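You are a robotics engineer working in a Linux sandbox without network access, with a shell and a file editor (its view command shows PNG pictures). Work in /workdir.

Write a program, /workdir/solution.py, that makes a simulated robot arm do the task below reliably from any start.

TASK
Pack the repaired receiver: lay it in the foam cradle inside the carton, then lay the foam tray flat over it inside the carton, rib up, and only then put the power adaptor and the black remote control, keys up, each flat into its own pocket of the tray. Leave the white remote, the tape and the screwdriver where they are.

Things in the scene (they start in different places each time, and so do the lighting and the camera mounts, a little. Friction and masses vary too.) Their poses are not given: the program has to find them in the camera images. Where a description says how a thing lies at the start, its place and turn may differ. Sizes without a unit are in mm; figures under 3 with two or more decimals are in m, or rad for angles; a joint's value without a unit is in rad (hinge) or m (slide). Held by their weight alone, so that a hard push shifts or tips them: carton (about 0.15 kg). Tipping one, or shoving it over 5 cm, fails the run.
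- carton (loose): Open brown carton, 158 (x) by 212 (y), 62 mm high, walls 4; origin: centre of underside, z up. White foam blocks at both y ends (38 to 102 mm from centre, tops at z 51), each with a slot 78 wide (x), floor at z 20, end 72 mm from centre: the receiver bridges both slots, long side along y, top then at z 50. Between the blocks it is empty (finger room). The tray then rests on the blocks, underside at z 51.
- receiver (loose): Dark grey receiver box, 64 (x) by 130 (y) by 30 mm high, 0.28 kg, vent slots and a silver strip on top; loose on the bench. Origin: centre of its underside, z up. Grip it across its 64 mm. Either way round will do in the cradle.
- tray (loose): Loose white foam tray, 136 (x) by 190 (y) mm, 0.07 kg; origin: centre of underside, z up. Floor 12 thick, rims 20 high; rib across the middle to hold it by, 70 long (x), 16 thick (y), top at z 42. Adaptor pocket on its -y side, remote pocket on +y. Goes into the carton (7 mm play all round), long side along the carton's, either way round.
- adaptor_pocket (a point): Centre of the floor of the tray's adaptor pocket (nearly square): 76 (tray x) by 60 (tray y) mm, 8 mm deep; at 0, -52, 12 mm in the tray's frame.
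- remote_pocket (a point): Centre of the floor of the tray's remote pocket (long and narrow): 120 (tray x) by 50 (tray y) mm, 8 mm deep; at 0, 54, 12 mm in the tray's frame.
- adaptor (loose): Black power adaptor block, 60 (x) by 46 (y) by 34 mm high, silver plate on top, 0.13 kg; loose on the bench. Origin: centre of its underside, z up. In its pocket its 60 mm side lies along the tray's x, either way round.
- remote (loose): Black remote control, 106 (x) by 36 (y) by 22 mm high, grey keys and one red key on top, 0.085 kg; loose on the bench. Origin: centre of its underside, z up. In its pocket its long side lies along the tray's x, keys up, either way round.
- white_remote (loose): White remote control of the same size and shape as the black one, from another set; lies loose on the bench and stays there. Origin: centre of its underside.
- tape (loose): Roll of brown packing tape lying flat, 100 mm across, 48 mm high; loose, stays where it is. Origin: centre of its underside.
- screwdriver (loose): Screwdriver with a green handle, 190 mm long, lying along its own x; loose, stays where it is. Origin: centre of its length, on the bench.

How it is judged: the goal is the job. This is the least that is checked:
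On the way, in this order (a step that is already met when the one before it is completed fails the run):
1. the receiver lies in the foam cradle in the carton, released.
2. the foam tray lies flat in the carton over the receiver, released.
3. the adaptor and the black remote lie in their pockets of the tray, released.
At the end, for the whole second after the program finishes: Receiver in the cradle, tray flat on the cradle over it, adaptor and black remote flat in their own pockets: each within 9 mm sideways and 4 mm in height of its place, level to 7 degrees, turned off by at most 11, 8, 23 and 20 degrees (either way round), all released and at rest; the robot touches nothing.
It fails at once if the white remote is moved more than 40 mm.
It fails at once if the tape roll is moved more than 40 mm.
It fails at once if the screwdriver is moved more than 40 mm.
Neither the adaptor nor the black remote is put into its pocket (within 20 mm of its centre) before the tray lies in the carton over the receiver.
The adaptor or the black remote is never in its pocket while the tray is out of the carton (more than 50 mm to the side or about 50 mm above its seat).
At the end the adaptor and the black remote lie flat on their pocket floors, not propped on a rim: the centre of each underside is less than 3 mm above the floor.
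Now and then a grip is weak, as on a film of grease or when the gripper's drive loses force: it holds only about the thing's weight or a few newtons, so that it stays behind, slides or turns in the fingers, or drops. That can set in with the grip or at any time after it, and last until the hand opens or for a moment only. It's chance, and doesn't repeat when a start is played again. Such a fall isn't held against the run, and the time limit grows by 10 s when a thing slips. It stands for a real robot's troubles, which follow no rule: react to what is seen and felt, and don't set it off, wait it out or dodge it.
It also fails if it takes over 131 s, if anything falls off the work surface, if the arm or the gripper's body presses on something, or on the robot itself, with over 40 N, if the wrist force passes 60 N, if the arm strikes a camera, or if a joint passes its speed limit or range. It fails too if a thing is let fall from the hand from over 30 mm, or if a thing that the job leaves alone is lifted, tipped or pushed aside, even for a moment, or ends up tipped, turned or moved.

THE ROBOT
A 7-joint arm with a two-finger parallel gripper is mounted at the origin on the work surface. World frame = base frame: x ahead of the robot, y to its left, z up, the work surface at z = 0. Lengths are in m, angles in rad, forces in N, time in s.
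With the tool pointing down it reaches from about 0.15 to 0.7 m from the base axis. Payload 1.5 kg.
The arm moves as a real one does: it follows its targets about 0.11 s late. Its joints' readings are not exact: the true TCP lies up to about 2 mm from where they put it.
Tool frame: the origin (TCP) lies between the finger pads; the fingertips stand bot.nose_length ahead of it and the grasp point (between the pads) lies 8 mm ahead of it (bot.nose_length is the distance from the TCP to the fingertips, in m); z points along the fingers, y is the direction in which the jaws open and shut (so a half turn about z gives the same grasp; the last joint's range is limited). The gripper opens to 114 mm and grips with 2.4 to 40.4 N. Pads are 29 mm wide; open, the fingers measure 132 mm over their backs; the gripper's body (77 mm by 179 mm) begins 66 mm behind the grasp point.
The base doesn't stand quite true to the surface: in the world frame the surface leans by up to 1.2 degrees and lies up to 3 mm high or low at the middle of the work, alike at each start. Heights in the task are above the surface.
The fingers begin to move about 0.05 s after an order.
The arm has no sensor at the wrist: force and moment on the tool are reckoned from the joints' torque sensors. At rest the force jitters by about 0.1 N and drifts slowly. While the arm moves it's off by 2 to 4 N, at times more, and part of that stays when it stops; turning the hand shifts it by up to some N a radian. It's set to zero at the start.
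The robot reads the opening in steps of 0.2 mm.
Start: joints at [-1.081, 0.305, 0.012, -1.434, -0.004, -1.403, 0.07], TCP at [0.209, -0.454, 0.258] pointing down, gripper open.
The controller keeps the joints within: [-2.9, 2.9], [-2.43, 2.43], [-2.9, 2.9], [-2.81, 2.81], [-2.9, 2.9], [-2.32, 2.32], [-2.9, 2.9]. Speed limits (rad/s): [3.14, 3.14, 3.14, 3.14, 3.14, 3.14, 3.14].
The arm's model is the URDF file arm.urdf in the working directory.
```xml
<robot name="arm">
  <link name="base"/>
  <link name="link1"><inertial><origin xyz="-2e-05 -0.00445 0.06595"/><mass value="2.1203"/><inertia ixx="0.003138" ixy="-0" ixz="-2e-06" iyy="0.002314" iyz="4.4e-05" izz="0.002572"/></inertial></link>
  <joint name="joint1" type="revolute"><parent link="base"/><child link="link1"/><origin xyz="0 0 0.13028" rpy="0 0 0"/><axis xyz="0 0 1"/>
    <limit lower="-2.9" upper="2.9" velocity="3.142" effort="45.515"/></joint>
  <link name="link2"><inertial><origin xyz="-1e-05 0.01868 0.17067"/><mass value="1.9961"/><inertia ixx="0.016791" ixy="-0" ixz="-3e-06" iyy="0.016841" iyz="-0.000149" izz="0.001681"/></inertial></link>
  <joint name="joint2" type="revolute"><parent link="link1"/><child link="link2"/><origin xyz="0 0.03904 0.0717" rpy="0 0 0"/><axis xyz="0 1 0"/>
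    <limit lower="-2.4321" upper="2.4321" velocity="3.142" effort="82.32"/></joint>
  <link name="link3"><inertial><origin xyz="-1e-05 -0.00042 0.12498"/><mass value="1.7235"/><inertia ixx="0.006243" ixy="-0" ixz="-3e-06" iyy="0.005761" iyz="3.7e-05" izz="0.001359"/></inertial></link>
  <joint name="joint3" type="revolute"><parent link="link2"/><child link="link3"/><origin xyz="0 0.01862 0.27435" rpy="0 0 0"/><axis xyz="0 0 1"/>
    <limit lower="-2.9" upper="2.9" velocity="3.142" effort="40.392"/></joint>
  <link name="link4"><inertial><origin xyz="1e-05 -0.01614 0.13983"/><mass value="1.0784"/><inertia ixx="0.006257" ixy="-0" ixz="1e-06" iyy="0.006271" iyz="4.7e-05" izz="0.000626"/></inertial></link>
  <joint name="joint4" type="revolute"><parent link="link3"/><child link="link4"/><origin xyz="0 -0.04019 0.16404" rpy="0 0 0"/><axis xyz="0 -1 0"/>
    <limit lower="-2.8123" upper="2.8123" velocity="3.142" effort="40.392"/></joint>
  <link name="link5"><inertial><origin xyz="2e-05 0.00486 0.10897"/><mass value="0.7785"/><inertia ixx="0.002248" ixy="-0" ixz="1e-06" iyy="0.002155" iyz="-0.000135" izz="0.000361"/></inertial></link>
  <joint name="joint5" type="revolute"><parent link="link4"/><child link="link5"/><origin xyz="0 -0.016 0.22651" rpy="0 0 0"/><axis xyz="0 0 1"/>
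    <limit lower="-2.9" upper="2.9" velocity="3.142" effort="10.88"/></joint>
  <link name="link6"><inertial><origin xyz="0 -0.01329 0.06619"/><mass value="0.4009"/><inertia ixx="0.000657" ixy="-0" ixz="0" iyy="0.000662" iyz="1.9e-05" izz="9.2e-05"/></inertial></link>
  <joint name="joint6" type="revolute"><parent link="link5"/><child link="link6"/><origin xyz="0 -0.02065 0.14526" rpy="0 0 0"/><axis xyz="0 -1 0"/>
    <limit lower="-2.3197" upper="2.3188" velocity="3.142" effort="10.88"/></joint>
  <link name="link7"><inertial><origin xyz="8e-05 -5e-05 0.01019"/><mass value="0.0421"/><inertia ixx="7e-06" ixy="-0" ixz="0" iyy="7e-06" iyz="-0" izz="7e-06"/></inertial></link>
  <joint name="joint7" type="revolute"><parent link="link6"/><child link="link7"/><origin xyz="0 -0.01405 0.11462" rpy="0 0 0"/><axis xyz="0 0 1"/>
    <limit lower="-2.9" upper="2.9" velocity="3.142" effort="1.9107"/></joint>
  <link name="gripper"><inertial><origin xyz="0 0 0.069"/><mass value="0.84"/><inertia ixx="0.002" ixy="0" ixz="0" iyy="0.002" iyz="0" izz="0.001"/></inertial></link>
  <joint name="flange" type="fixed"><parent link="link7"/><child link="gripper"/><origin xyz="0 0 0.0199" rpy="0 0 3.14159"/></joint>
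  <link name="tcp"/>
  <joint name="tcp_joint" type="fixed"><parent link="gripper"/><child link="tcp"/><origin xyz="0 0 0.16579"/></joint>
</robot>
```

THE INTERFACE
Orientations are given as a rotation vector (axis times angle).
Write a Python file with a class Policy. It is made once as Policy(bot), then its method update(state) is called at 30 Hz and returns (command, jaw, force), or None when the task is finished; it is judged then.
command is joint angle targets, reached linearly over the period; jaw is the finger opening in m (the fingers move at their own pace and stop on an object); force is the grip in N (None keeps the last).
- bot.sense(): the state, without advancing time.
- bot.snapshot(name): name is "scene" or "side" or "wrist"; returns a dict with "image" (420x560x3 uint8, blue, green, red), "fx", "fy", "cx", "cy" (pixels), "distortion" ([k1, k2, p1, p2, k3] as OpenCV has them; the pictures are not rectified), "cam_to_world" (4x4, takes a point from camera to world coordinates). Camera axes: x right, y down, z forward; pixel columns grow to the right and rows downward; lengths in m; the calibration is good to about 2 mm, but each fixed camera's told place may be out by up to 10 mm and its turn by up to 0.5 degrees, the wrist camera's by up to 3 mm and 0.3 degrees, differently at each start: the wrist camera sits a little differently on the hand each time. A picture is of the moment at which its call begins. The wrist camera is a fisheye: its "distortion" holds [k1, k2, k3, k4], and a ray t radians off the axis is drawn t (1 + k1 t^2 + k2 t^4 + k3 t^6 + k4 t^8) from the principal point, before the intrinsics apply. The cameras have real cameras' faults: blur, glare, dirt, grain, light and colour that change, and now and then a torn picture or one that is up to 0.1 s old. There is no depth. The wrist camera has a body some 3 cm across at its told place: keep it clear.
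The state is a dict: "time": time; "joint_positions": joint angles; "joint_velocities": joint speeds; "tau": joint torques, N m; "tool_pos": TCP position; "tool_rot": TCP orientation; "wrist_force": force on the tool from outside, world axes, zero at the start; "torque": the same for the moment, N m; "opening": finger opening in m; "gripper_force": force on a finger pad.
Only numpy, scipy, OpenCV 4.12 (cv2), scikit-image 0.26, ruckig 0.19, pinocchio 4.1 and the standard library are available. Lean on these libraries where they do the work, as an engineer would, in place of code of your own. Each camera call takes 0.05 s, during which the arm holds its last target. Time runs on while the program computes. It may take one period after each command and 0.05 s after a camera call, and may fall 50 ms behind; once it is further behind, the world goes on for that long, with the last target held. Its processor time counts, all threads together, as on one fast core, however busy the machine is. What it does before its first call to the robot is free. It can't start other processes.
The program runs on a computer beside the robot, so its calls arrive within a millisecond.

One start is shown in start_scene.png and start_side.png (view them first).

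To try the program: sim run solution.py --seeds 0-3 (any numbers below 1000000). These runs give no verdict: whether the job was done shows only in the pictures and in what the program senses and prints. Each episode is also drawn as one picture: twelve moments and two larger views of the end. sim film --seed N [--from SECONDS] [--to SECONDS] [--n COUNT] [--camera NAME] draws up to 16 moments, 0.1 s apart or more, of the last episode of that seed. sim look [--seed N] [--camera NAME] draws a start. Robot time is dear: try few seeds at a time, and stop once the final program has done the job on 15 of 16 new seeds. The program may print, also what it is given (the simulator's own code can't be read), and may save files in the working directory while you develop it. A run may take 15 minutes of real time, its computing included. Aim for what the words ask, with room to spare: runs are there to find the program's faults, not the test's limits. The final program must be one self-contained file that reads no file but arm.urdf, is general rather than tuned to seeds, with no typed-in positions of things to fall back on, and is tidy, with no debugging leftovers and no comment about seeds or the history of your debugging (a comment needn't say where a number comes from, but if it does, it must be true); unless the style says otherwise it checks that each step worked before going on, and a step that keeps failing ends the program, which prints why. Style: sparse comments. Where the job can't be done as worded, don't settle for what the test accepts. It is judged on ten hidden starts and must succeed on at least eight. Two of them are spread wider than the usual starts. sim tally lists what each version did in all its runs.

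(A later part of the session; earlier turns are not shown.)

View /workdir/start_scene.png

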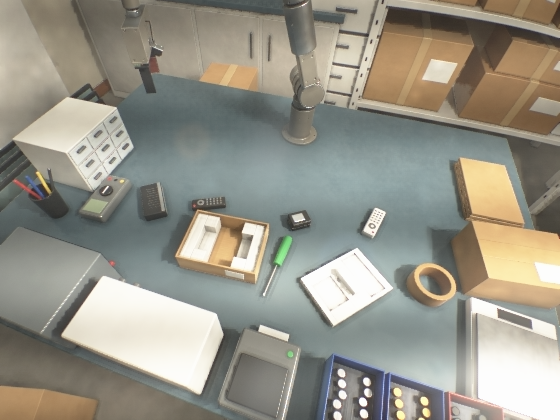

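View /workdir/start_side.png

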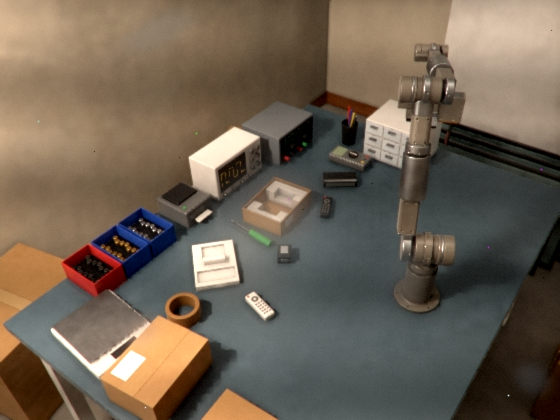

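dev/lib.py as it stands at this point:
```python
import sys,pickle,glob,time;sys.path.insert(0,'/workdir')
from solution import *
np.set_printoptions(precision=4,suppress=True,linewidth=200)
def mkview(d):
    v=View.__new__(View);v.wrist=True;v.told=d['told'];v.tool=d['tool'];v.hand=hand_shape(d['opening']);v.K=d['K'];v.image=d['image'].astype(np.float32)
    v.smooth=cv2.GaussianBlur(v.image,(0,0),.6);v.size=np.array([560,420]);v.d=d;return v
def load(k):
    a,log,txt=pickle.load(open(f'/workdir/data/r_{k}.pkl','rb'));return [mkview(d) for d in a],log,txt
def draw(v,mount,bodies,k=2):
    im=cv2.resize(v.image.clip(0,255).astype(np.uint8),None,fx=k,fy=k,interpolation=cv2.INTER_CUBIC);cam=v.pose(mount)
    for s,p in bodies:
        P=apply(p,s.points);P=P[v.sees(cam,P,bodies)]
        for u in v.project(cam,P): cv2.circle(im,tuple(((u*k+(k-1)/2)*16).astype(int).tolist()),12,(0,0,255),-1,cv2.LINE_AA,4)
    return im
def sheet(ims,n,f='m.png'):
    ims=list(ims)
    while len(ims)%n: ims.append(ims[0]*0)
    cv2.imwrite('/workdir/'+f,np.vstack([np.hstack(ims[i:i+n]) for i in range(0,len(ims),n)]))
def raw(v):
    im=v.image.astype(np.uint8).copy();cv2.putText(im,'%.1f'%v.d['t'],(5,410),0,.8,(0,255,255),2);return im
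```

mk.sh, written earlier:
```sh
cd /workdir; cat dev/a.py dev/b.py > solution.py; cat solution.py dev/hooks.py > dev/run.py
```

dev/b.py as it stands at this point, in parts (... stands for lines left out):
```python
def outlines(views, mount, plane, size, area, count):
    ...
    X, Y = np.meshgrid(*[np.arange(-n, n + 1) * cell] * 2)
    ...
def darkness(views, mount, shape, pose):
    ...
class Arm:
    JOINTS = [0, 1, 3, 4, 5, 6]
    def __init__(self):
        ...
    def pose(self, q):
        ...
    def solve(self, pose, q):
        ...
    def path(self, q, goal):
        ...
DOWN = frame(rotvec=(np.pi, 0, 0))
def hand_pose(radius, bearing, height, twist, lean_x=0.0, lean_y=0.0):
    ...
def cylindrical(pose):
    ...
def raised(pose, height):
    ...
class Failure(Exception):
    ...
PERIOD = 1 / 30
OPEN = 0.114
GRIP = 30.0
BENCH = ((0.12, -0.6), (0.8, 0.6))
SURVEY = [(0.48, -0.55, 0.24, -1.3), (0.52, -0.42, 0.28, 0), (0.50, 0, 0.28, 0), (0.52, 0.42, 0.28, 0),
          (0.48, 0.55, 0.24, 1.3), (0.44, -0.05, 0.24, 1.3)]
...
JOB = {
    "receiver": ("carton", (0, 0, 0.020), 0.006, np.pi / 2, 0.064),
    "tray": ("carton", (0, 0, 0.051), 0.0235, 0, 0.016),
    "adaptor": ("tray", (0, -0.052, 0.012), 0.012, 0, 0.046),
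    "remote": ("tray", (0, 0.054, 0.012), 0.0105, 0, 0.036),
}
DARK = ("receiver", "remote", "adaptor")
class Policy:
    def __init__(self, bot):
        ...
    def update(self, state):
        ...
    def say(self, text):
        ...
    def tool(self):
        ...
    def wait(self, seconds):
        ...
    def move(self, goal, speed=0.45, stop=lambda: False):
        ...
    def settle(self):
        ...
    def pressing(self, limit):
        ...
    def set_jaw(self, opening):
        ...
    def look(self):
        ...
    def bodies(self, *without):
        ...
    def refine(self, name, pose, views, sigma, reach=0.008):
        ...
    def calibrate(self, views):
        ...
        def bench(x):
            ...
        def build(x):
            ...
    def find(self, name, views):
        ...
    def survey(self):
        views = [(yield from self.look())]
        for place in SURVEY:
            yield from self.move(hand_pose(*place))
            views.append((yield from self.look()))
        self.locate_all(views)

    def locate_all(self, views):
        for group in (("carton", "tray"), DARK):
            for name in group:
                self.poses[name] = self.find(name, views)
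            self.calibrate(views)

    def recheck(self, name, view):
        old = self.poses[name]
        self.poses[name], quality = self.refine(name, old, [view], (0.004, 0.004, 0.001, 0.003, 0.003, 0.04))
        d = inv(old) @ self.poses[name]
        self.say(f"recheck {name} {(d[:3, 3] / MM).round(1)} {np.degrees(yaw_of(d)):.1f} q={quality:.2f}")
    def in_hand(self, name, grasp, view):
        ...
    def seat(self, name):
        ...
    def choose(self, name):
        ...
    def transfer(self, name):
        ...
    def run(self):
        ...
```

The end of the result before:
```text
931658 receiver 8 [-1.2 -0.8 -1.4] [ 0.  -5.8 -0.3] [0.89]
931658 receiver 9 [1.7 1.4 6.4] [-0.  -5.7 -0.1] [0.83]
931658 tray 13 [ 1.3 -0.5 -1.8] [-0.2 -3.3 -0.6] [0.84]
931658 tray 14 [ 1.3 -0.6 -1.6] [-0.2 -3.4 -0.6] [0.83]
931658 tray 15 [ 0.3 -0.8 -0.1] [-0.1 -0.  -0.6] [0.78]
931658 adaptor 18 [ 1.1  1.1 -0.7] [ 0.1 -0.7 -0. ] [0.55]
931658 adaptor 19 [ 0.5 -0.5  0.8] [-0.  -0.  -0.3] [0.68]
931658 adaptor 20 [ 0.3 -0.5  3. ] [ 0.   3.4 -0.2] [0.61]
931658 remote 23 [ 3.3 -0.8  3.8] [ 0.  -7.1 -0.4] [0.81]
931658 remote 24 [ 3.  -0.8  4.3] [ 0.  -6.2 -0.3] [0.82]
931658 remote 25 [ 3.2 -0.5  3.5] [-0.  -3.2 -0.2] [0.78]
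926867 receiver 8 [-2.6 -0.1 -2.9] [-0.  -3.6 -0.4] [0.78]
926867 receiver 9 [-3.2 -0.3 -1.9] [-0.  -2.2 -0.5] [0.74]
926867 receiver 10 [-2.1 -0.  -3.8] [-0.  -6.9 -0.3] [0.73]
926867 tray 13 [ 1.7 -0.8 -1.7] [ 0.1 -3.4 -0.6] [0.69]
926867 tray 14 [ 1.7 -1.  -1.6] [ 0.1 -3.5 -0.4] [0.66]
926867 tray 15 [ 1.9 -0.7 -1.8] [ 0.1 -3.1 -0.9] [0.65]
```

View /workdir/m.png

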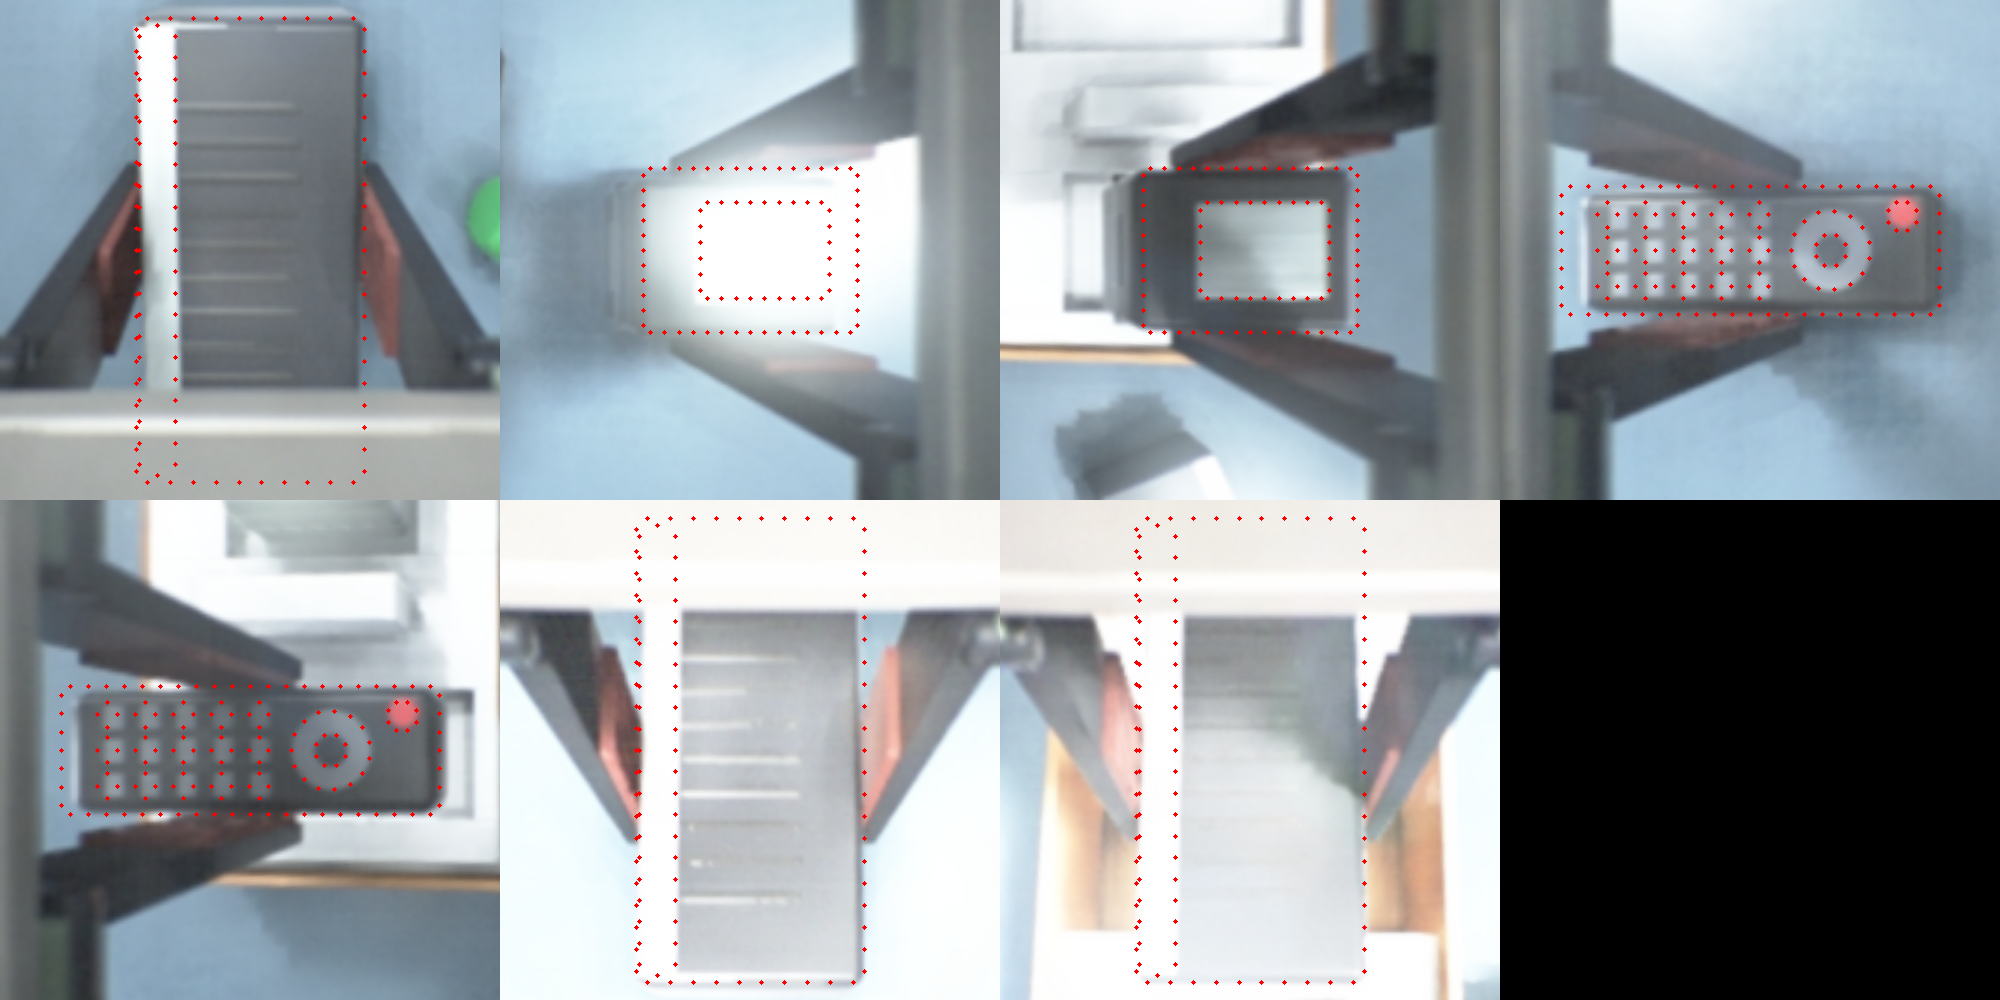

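```bash
cd /workdir; python3 - <<'E'
s=open('dev/b.py').read()
s=s.replace('''    def locate_all(self, views):
        for group in (("carton", "tray"), DARK):
            for name in group:
                self.poses[name] = self.find(name, views)
            self.calibrate(views)
''','''    def align(self, view):
        """Correct a fixed camera's pose on the things found so far."""
        shapes, poses = zip(*self.bodies())
        middle = frame(np.mean([p[:3, 3] for p in poses], 0))
        tries = []
        for shift in [(x, y, 0) for x in (-0.012, 0, 0.012) for y in (-0.012, 0, 0.012)]:
            def error(x):
                return middle @ frame(x[:3] + shift, x[3:]) @ inv(middle)
            x, quality, count = fit([view], shapes, lambda x: ([error(x) @ p for p in poses], None),
                                    [0.01] * 3 + [0.006] * 3, 0.012)
            tries.append((quality @ count / (count.sum() + 1), error(x)))
        q, e = max(tries, key=lambda t: t[0])
        view.told = inv(e) @ view.told
        self.say(f"align {q:.2f} {(apply(e, middle[:3, 3]) - middle[:3, 3]).round(3)}")

    def locate_all(self, views, fixed):
        for name in ("carton", "tray"):
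            self.poses[name] = self.find(name, views)
        self.calibrate(views)
        for view in fixed:
            self.align(view)
        for name in DARK:
            self.poses[name] = self.find(name, views + fixed)
        self.calibrate(views)
''')
open('dev/b.py','w').write(s)
E
sh dev/mk.sh; cd dev; cat > t4.py <<'E'
from lib import *
import os,io,contextlib
os.chdir('/workdir')
from multiprocessing import Pool
def go(f):
    out=pickle.load(open(f,'rb'));V=[View(*o) for o in out]
    P=Policy(None);P.state={'time':0};o=io.StringIO();t=time.process_time()
    with contextlib.redirect_stdout(o): P.locate_all(V[2:],V[:2])
    im=draw(V[0],P.mount,P.bodies(),2)[240:760,150:1000];cv2.putText(im,f[7:13],(5,30),0,1,(0,255,255),2)
    return f+' %.1f s\n'%(time.process_time()-t)+o.getvalue(),im,(f,P.poses,P.mount,P.bench,[v.told for v in V[:2]])
with Pool(4) as p: R=p.map(go,sorted(glob.glob('data/s_*')))
for r in R: print(r[0],end='')
sheet([cv2.resize(r[1],None,fx=.7,fy=.7,interpolation=cv2.INTER_AREA) for r in R],3)
pickle.dump([r[2] for r in R],open('data/loc.pkl','wb'))
E
OMP_NUM_THREADS=1 OPENBLAS_NUM_THREADS=1 python3 t4.py | cut -c8-150
```

View /workdir/m.png

```text
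920309.pkl 5.3 s
  carton [ 0.591 -0.255] 3.00 s=0.58 d=0.0 | [ 0.591 -0.255] -0.14 s=0.58 d=0.0 | [ 0.553 -0.25 ] -0.14 s=0.33 d=0.0 | [ 0.553 -0.25 ] 3.00 s=0
  tray [0.558 0.194] -1.46 s=0.55 d=0.0 | [0.558 0.194] 1.68 s=0.44 d=0.0 | [0.543 0.192] -1.46 s=0.40 d=0.0 | [0.541 0.192] 1.68 s=0.38 d=0.0
  calibrated [-0.0005  0.0067 -0.0043 -0.001   0.0006 -0.0001  0.0027  0.0056 -0.0065] [0.71 0.63]
  align 0.70 [-0.004  0.002 -0.   ]
  align 0.56 [-0.002  0.015  0.007]
  receiver [0.407 0.38 ] -0.89 s=0.91 d=0.9 | [0.407 0.38 ] 2.26 s=0.80 d=0.9 | [0.532 0.459] 1.28 s=0.41 d=0.3 | [0.573 0.481] 2.87 s=0.37 d=0
  remote [ 0.417 -0.242] 0.97 s=0.78 d=0.7 | [ 0.415 -0.243] -2.18 s=0.58 d=0.7 | [ 0.45  -0.009] -0.58 s=0.41 d=0.8 | [ 0.451 -0.009] 2.55 s=0
  adaptor [ 0.462 -0.018] -0.54 s=0.75 d=0.8 | [ 0.462 -0.018] 2.60 s=0.67 d=0.8 | [0.565 0.441] 2.89 s=0.49 d=0.9 | [0.565 0.441] -0.25 s=0.49
  calibrated [-0.0007  0.0062 -0.0032 -0.0007  0.0005 -0.0002  0.0033  0.0052 -0.0065] [0.71 0.62 0.81 0.75 0.57]
920988.pkl 7.1 s
  carton [0.581 0.091] -0.24 s=0.59 d=0.0 | [0.581 0.091] 2.90 s=0.59 d=0.0 | [0.589 0.125] -0.25 s=0.33 d=0.0 | [0.589 0.125] 2.89 s=0.33 d=0.
  tray [ 0.658 -0.254] -0.29 s=0.59 d=0.0 | [ 0.658 -0.254] 2.84 s=0.41 d=0.0 | [ 0.614 -0.279] 1.40 s=0.18 d=0.0 | [ 0.617 -0.281] -1.76 s=0.1
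  calibrated [-0.0022  0.0063 -0.0046 -0.0011 -0.0032 -0.002  -0.0008  0.0024 -0.0092] [0.75 0.72]
  align 0.66 [-0.005 -0.008 -0.003]
  align 0.57 [0.013 0.004 0.004]
  receiver [ 0.479 -0.218] -3.00 s=0.87 d=0.8 | [ 0.479 -0.218] 0.15 s=0.68 d=0.8 | [0.51  0.457] -1.60 s=0.42 d=0.4 | [0.531 0.457] -1.60 s=0.
  remote [0.483 0.323] -0.87 s=0.76 d=0.7 | [0.481 0.326] 2.28 s=0.55 d=0.7 | [ 0.555 -0.096] -0.05 s=0.38 d=0.6 | [ 0.555 -0.096] 3.07 s=0.37 
  adaptor [ 0.356 -0.37 ] -1.20 s=0.81 d=0.7 | [ 0.356 -0.37 ] 1.94 s=0.74 d=0.7 | [0.544 0.449] 3.11 s=0.52 d=1.0 | [0.544 0.45 ] -0.04 s=0.49
  calibrated [-0.0022  0.0054 -0.0044 -0.0017 -0.0031 -0.0019 -0.0007  0.0029 -0.0095] [0.74 0.72 0.73 0.7  0.72]
926867.pkl 7.2 s
  carton [0.628 0.29 ] 2.91 s=0.42 d=0.0 | [0.628 0.29 ] -0.23 s=0.42 d=0.0 | [0.611 0.218] 2.92 s=0.22 d=0.0 | [0.611 0.218] -0.22 s=0.22 d=0.
  tray [ 0.655 -0.183] 2.80 s=0.27 d=0.0 | [ 0.655 -0.183] -0.34 s=0.25 d=0.0 | [ 0.636 -0.147] -1.91 s=0.15 d=0.0 | [ 0.637 -0.147] 1.23 s=0.1
  calibrated [-0.0005  0.0047 -0.0107 -0.0028 -0.0021 -0.0008 -0.0012  0.0094 -0.0086] [0.51 0.33]
  align 0.69 [-0.005 -0.004  0.004]
  align 0.61 [-0.003 -0.    -0.019]
  receiver [0.387 0.203] -2.32 s=0.80 d=0.6 | [0.387 0.203] 0.82 s=0.71 d=0.6 | [0.504 0.436] -2.91 s=0.40 d=0.9 | [0.502 0.436] 0.26 s=0.37 d=
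  remote [ 0.534 -0.089] 1.27 s=0.74 d=0.7 | [ 0.533 -0.093] -1.87 s=0.61 d=0.7 | [0.505 0.428] -2.20 s=0.35 d=0.9 | [0.525 0.41 ] -2.20 s=0.35
  adaptor [0.326 0.383] -0.31 s=0.71 d=0.6 | [0.326 0.382] 2.83 s=0.66 d=0.6 | [ 0.502 -0.425] 1.69 s=0.45 d=1.0 | [ 0.502 -0.426] -1.44 s=0.42
  calibrated [-0.001   0.0044 -0.0147 -0.0025 -0.002  -0.001  -0.0001  0.0093 -0.0077] [0.51 0.33 0.6  0.63 0.45]
929522.pkl 8.5 s
  carton [0.651 0.128] -0.07 s=0.59 d=0.0 | [0.651 0.128] 3.07 s=0.59 d=0.0 | [0.652 0.093] -0.06 s=0.36 d=0.0 | [0.652 0.093] 3.08 s=0.35 d=0.
  tray [ 0.652 -0.182] -0.09 s=0.59 d=0.0 | [ 0.652 -0.182] 3.05 s=0.42 d=0.0 | [0.566 0.473] -1.53 s=0.26 d=0.0 | [0.565 0.472] 1.60 s=0.23 d=
  calibrated [-0.0008  0.0052 -0.0102 -0.0024 -0.0005 -0.0005  0.0012  0.0084 -0.0067] [0.74 0.73]
  align 0.69 [ 0.005 -0.001 -0.002]
  align 0.64 [0.001 0.004 0.009]
  receiver [0.449 0.134] -1.97 s=0.89 d=0.8 | [0.448 0.134] 1.17 s=0.72 d=0.8 | [0.471 0.125] -1.97 s=0.71 d=0.8 | [0.471 0.125] 1.17 s=0.57 d=
  remote [ 0.497 -0.221] 0.82 s=0.72 d=0.6 | [ 0.494 -0.219] -2.35 s=0.55 d=0.6 | [0.766 0.141] -1.54 s=0.33 d=0.2 | [0.524 0.45 ] 3.11 s=0.33 
  adaptor [ 0.403 -0.159] 2.92 s=0.72 d=0.5 | [ 0.403 -0.159] -0.23 s=0.66 d=0.5 | [0.552 0.44 ] -3.08 s=0.48 d=1.0 | [0.552 0.44 ] 0.06 s=0.46
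  calibrated [-0.0003  0.0048 -0.0052 -0.0027 -0.0008 -0.0003  0.0007  0.0086 -0.0067] [0.74 0.73 0.71 0.69 0.68]
930078.pkl 8.2 s
  carton [0.633 0.262] -0.18 s=0.51 d=0.0 | [0.633 0.262] 2.96 s=0.51 d=0.0 | [0.624 0.225] -0.19 s=0.29 d=0.0 | [0.62  0.187] 2.96 s=0.29 d=0.
  tray [ 0.628 -0.254] 2.38 s=0.57 d=0.0 | [ 0.627 -0.254] -0.76 s=0.39 d=0.0
  calibrated [-0.0028  0.0063 -0.008  -0.     -0.001  -0.0015  0.0018  0.0095 -0.0054] [0.76 0.76]
  align 0.74 [ 0.003  0.005 -0.   ]
  align 0.64 [-0.002  0.013 -0.008]
  receiver [0.374 0.301] -2.28 s=0.82 d=0.7 | [0.374 0.301] 0.87 s=0.72 d=0.7 | [ 0.537 -0.026] 0.24 s=0.50 d=0.8 | [0.53  0.004] 0.22 s=0.45 d
  remote [ 0.402 -0.235] 0.36 s=0.76 d=0.7 | [ 0.401 -0.237] -2.76 s=0.58 d=0.7 | [ 0.383 -0.243] -2.75 s=0.46 d=0.3 | [ 0.387 -0.239] 0.38 s=0
  adaptor [0.521 0.006] 1.76 s=0.83 d=0.8 | [0.521 0.006] -1.38 s=0.73 d=0.8 | [ 0.514 -0.457] 3.11 s=0.48 d=0.9 | [ 0.514 -0.455] -0.06 s=0.43
  calibrated [-0.0025  0.0063 -0.0056  0.0001 -0.0013 -0.0015  0.0008  0.0092 -0.0059] [0.75 0.76 0.7  0.69 0.69]
931658.pkl 5.3 s
  carton [ 0.606 -0.303] 0.22 s=0.52 d=0.0 | [ 0.606 -0.303] -2.92 s=0.52 d=0.0 | [ 0.585 -0.333] -1.35 s=0.22 d=0.0 | [ 0.585 -0.333] 1.79 s=0
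  tray [0.554 0.212] -2.22 s=0.42 d=0.0 | [0.555 0.213] 0.91 s=0.35 d=0.0 | [0.545 0.251] 2.47 s=0.20 d=0.0 | [0.546 0.251] -0.67 s=0.19 d=0.0
  calibrated [-0.0003  0.0082 -0.0019  0.0003 -0.0016 -0.0007  0.0002  0.0076 -0.0075] [0.75 0.59]
  align 0.66 [ 0.003 -0.003 -0.008]
  align 0.70 [-0.006 -0.005 -0.005]
  receiver [ 0.514 -0.094] 0.65 s=0.82 d=0.9 | [ 0.514 -0.095] -2.49 s=0.66 d=0.9 | [0.492 0.383] 1.68 s=0.41 d=0.3 | [ 0.406 -0.476] 2.87 s=0.
  remote [ 0.327 -0.304] -0.15 s=0.73 d=0.7 | [ 0.326 -0.304] 2.99 s=0.58 d=0.7 | [0.452 0.011] -0.91 s=0.40 d=0.8 | [0.453 0.012] 2.19 s=0.40 
  adaptor [0.442 0.028] 2.37 s=0.75 d=0.8 | [0.442 0.028] -0.77 s=0.67 d=0.8 | [0.526 0.395] -3.03 s=0.48 d=0.9 | [0.526 0.395] 0.10 s=0.45 d=0
  calibrated [-0.0004  0.0083 -0.0018  0.0006 -0.0017 -0.0008  0.0002  0.0072 -0.0074] [0.75 0.59 0.63 0.75 0.62]
932150.pkl 7.2 s
  carton [ 0.66  -0.121] -3.01 s=0.65 d=0.0 | [ 0.66  -0.121] 0.13 s=0.65 d=0.0 | [ 0.651 -0.057] 0.14 s=0.25 d=0.0 | [ 0.651 -0.057] -3.01 s=0
  tray [0.541 0.251] 2.86 s=0.56 d=0.0 | [0.541 0.251] -0.28 s=0.35 d=0.0 | [0.547 0.27 ] 2.86 s=0.29 d=0.0 | [0.549 0.277] -0.28 s=0.23 d=0.0
  calibrated [-0.0005  0.0057 -0.0023 -0.002  -0.0012 -0.0006 -0.003   0.0057 -0.0078] [0.78 0.59]
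  align 0.69 [-0.005  0.002 -0.002]
  align 0.67 [-0.     0.018 -0.016]
  receiver [0.46  0.041] -2.50 s=0.93 d=0.9 | [0.459 0.041] 0.64 s=0.77 d=0.9 | [0.571 0.403] 2.96 s=0.44 d=0.9 | [0.571 0.403] -0.17 s=0.39 d=
  remote [ 0.492 -0.09 ] 0.76 s=0.71 d=0.6 | [ 0.49 -0.09] -2.41 s=0.51 d=0.6 | [0.593 0.087] -0.21 s=0.34 d=0.4 | [0.551 0.42 ] 2.96 s=0.34 d=
  adaptor [ 0.473 -0.217] 1.88 s=0.85 d=0.8 | [ 0.473 -0.217] -1.26 s=0.76 d=0.8 | [0.571 0.438] -1.70 s=0.42 d=0.9 | [0.571 0.438] 1.41 s=0.42
  calibrated [-0.0007  0.0064 -0.0048 -0.0019 -0.001  -0.0006 -0.0027  0.0057 -0.0077] [0.77 0.59 0.72 0.64 0.68]
932694.pkl 8.3 s
  carton [ 0.641 -0.29 ] 2.99 s=0.52 d=0.0 | [ 0.641 -0.29 ] -0.15 s=0.52 d=0.0 | [ 0.641 -0.258] -0.14 s=0.30 d=0.0 | [ 0.641 -0.258] 3.00 s=0
  tray [0.582 0.311] 1.97 s=0.58 d=0.0 | [0.584 0.312] -1.17 s=0.41 d=0.0
  calibrated [ 0.0005  0.0063 -0.0028 -0.0017  0.0012  0.0005  0.0011  0.0089 -0.0101] [0.72 0.74]
  align 0.66 [ 0.003 -0.002 -0.007]
  align 0.62 [0.004 0.012 0.004]
  receiver [0.458 0.086] 2.35 s=0.86 d=0.9 | [0.458 0.086] -0.79 s=0.67 d=0.9 | [0.489 0.484] -1.62 s=0.35 d=0.4 | [0.512 0.479] 1.53 s=0.35 d=
  remote [0.31  0.364] 1.66 s=0.73 d=0.8 | [0.312 0.36 ] -1.48 s=0.59 d=0.8 | [0.608 0.005] 2.95 s=0.46 d=0.9 | [0.608 0.005] -0.20 s=0.46 d=0.
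  adaptor [ 0.539 -0.102] 1.90 s=0.74 d=0.6 | [ 0.539 -0.103] -1.24 s=0.66 d=0.6 | [0.524 0.482] 3.10 s=0.50 d=1.0 | [0.524 0.482] -0.04 s=0.48
  calibrated [ 0.0005  0.0064 -0.0036 -0.0016  0.0015  0.0005  0.0018  0.0088 -0.0107] [0.72 0.74 0.72 0.78 0.67]
935207.pkl 5.1 s
  carton [ 0.621 -0.083] -0.12 s=0.65 d=0.0 | [ 0.621 -0.083] 3.03 s=0.65 d=0.0 | [ 0.651 -0.06 ] 1.45 s=0.31 d=0.0 | [ 0.651 -0.06 ] -1.69 s=0
  tray [0.622 0.255] 0.56 s=0.56 d=0.0 | [0.622 0.255] -2.58 s=0.41 d=0.0
  calibrated [-0.0026  0.0076 -0.0081 -0.0017  0.0012 -0.0008 -0.0011  0.0066 -0.0104] [0.77 0.72]
  align 0.66 [ 0.003 -0.005  0.003]
  align 0.50 [ 0.003  0.002 -0.   ]
  receiver [ 0.476 -0.295] 2.83 s=0.94 d=0.9 | [ 0.477 -0.295] -0.30 s=0.80 d=0.9 | [0.517 0.001] 3.04 s=0.47 d=0.8 | [0.432 0.211] 2.20 s=0.46
  remote [0.431 0.21 ] 0.63 s=0.76 d=0.8 | [0.429 0.209] -2.52 s=0.61 d=0.8 | [0.525 0.082] 3.05 s=0.36 d=0.4 | [0.526 0.082] -0.07 s=0.36 d=0.
  adaptor [0.336 0.353] 1.19 s=0.90 d=0.9 | [0.336 0.353] -1.96 s=0.82 d=0.9 | [0.509 0.436] 2.87 s=0.49 d=0.8 | [0.509 0.436] -0.27 s=0.48 d=0
  calibrated [-0.0026  0.0051 -0.0091 -0.0026  0.0014 -0.0008 -0.0008  0.0081 -0.0096] [0.76 0.72 0.78 0.61 0.77]
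942648.pkl 8.2 s
  carton [0.602 0.187] 2.93 s=0.60 d=0.0 | [0.602 0.187] -0.21 s=0.60 d=0.0 | [0.623 0.154] -1.78 s=0.27 d=0.0 | [0.623 0.154] 1.36 s=0.27 d=0.
  tray [ 0.585 -0.252] 0.51 s=0.54 d=0.0 | [ 0.585 -0.252] -2.63 s=0.36 d=0.0 | [ 0.575 -0.292] 2.07 s=0.19 d=0.0 | [ 0.575 -0.291] -1.07 s=0.1
  calibrated [-0.0029  0.0044 -0.0039 -0.0014 -0.0005 -0.0015 -0.002   0.0074 -0.0064] [0.73 0.69]
  align 0.69 [-0.004 -0.002  0.005]
  align 0.63 [-0.001  0.004 -0.009]
  receiver [ 0.407 -0.361] 1.74 s=0.92 d=0.9 | [ 0.407 -0.361] -1.40 s=0.78 d=0.9 | [ 0.411 -0.174] 2.50 s=0.46 d=0.7 | [ 0.412 -0.174] -0.64 s
  remote [ 0.407 -0.182] -2.22 s=0.67 d=0.6 | [ 0.406 -0.181] 0.90 s=0.54 d=0.6 | [ 0.596 -0.008] 0.27 s=0.38 d=0.6 | [ 0.596 -0.011] -2.80 s=0
  adaptor [0.38  0.363] 0.63 s=0.80 d=0.8 | [0.38  0.363] -2.51 s=0.71 d=0.8 | [0.561 0.428] 2.97 s=0.47 d=1.0 | [0.561 0.428] -0.17 s=0.45 d=1
  calibrated [-0.0033  0.0044 -0.0068 -0.0015 -0.0005 -0.0016 -0.0012  0.0071 -0.0066] [0.74 0.69 0.78 0.7  0.68]
945008.pkl 7.1 s
  carton [0.633 0.292] -0.21 s=0.58 d=0.0 | [0.633 0.292] 2.93 s=0.58 d=0.0 | [0.63  0.281] 2.93 s=0.33 d=0.0 | [0.63  0.281] -0.21 s=0.33 d=0.
  tray [ 0.561 -0.255] 0.27 s=0.48 d=0.0 | [ 0.561 -0.255] -2.87 s=0.33 d=0.0 | [0.668 0.472] 1.49 s=0.19 d=0.0 | [0.67  0.472] -1.65 s=0.17 d=
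  calibrated [-0.0018  0.006  -0.0078 -0.0022 -0.0009 -0.001   0.003   0.0063 -0.0107] [0.73 0.67]
  align 0.70 [-0.003  0.005 -0.007]
  align 0.66 [ 0.021  0.006 -0.006]
  receiver [ 0.434 -0.002] 2.28 s=0.98 d=0.9 | [ 0.434 -0.002] -0.86 s=0.84 d=0.9 | [ 0.483 -0.447] 1.69 s=0.40 d=0.0 | [ 0.518 -0.447] 1.68 s=
  remote [0.417 0.215] 0.71 s=0.80 d=0.8 | [0.416 0.213] -2.43 s=0.57 d=0.8 | [ 0.595 -0.022] 2.92 s=0.40 d=0.6 | [ 0.595 -0.021] -0.20 s=0.40 
  adaptor [ 0.308 -0.379] 2.16 s=0.79 d=0.8 | [ 0.309 -0.379] -0.97 s=0.70 d=0.8 | [ 0.495 -0.448] 3.06 s=0.42 d=0.9 | [ 0.497 -0.448] -0.07 s=
  calibrated [-0.0017  0.0057 -0.0075 -0.0023 -0.001  -0.0011  0.0026  0.0064 -0.0108] [0.73 0.67 0.8  0.68 0.66]
945524.pkl 8.5 s
  carton [ 0.685 -0.129] 0.03 s=0.56 d=0.0 | [ 0.685 -0.129] -3.11 s=0.56 d=0.0 | [ 0.713 -0.156] 1.61 s=0.30 d=0.0 | [ 0.713 -0.156] -1.53 s=0
  tray [0.546 0.293] 0.82 s=0.60 d=0.0 | [0.547 0.292] -2.32 s=0.40 d=0.0 | [0.423 0.47 ] 1.96 s=0.23 d=0.0 | [0.425 0.47 ] -1.19 s=0.20 d=0.0
  calibrated [-0.0015  0.0089 -0.0091 -0.0012 -0.0008 -0.0009 -0.      0.0081 -0.0081] [0.71 0.73]
  align 0.68 [ 0.001 -0.002 -0.006]
  align 0.68 [-0.005 -0.002  0.014]
  receiver [0.476 0.042] 2.17 s=0.96 d=0.9 | [0.476 0.042] -0.97 s=0.80 d=0.9 | [ 0.431 -0.161] -3.08 s=0.46 d=0.7 | [ 0.429 -0.162] -0.03 s=0.
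  remote [ 0.44  -0.179] 1.63 s=0.75 d=0.8 | [ 0.441 -0.178] -1.51 s=0.56 d=0.8 | [ 0.439 -0.152] 1.63 s=0.55 d=0.8 | [ 0.438 -0.15 ] -1.54 s=0
  adaptor [0.35  0.312] -0.71 s=0.78 d=0.8 | [0.35  0.312] 2.43 s=0.71 d=0.8 | [0.417 0.459] -1.15 s=0.48 d=1.0 | [0.417 0.459] 1.99 s=0.45 d=1
  calibrated [-0.0008  0.0065 -0.0046 -0.0015 -0.0008 -0.0006  0.0001  0.0086 -0.0075] [0.7  0.73 0.8  0.69 0.64]
949198.pkl 6.1 s
  carton [ 0.617 -0.225] -0.13 s=0.65 d=0.0 | [ 0.617 -0.225] 3.02 s=0.65 d=0.0 | [ 0.613 -0.261] -0.13 s=0.29 d=0.0 | [ 0.613 -0.261] 3.02 s=0
  tray [0.557 0.296] 1.17 s=0.60 d=0.0 | [0.557 0.296] -1.98 s=0.43 d=0.0
  calibrated [ 0.0001  0.0059 -0.0016 -0.0024 -0.0002 -0.0001 -0.0008  0.004  -0.0097] [0.74 0.66]
  align 0.72 [-0.003 -0.002 -0.002]
  align 0.70 [-0.011  0.002 -0.002]
  receiver [0.5   0.095] -0.97 s=0.90 d=0.9 | [0.499 0.096] 2.18 s=0.78 d=0.9 | [0.506 0.085] -0.97 s=0.65 d=0.9 | [0.506 0.086] 2.18 s=0.60 d=
  remote [0.349 0.413] 1.80 s=0.77 d=0.8 | [0.349 0.412] -1.34 s=0.64 d=0.8 | [0.588 0.453] 0.28 s=0.36 d=0.9 | [0.588 0.453] -2.87 s=0.36 d=0.
  adaptor [ 0.419 -0.082] -2.54 s=0.80 d=0.7 | [ 0.419 -0.082] 0.60 s=0.72 d=0.7 | [ 0.431 -0.085] 2.21 s=0.51 d=0.5 | [ 0.501 -0.439] -2.93 s=
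  calibrated [-0.0001  0.0058 -0.0045 -0.0026  0.0003 -0.      0.0001  0.0042 -0.0096] [0.74 0.66 0.71 0.76 0.65]
962740.pkl 7.2 s
  carton [0.609 0.208] 0.15 s=0.57 d=0.0 | [0.609 0.208] -2.99 s=0.57 d=0.0 | [0.62  0.137] 0.12 s=0.27 d=0.0 | [0.62  0.137] -3.02 s=0.27 d=0.
  tray [ 0.575 -0.23 ] -2.24 s=0.51 d=0.0 | [ 0.572 -0.228] 0.90 s=0.36 d=0.0
  calibrated [-0.0011  0.005  -0.0071 -0.0007 -0.0011 -0.0008  0.0003  0.0053 -0.0121] [0.73 0.71]
  align 0.62 [ 0.009 -0.005 -0.004]
  align 0.62 [-0.008 -0.014  0.004]
  receiver [0.426 0.029] -0.62 s=0.95 d=0.9 | [0.426 0.029] 2.52 s=0.82 d=0.9 | [0.409 0.304] -3.09 s=0.42 d=0.8 | [0.412 0.304] -0.01 s=0.38 d
  remote [0.403 0.309] 1.65 s=0.79 d=0.7 | [0.403 0.309] -1.49 s=0.59 d=0.7 | [0.404 0.293] -1.50 s=0.58 d=0.7 | [0.404 0.293] 1.65 s=0.55 d=0.
  adaptor [ 0.457 -0.087] -2.50 s=0.82 d=0.6 | [ 0.458 -0.087] 0.65 s=0.72 d=0.6 | [ 0.527 -0.441] -3.04 s=0.49 d=1.0 | [ 0.527 -0.441] 0.10 s=
  calibrated [-0.0011  0.005  -0.006  -0.0008 -0.0013 -0.0008  0.0001  0.0055 -0.012 ] [0.73 0.71 0.78 0.71 0.71]
```

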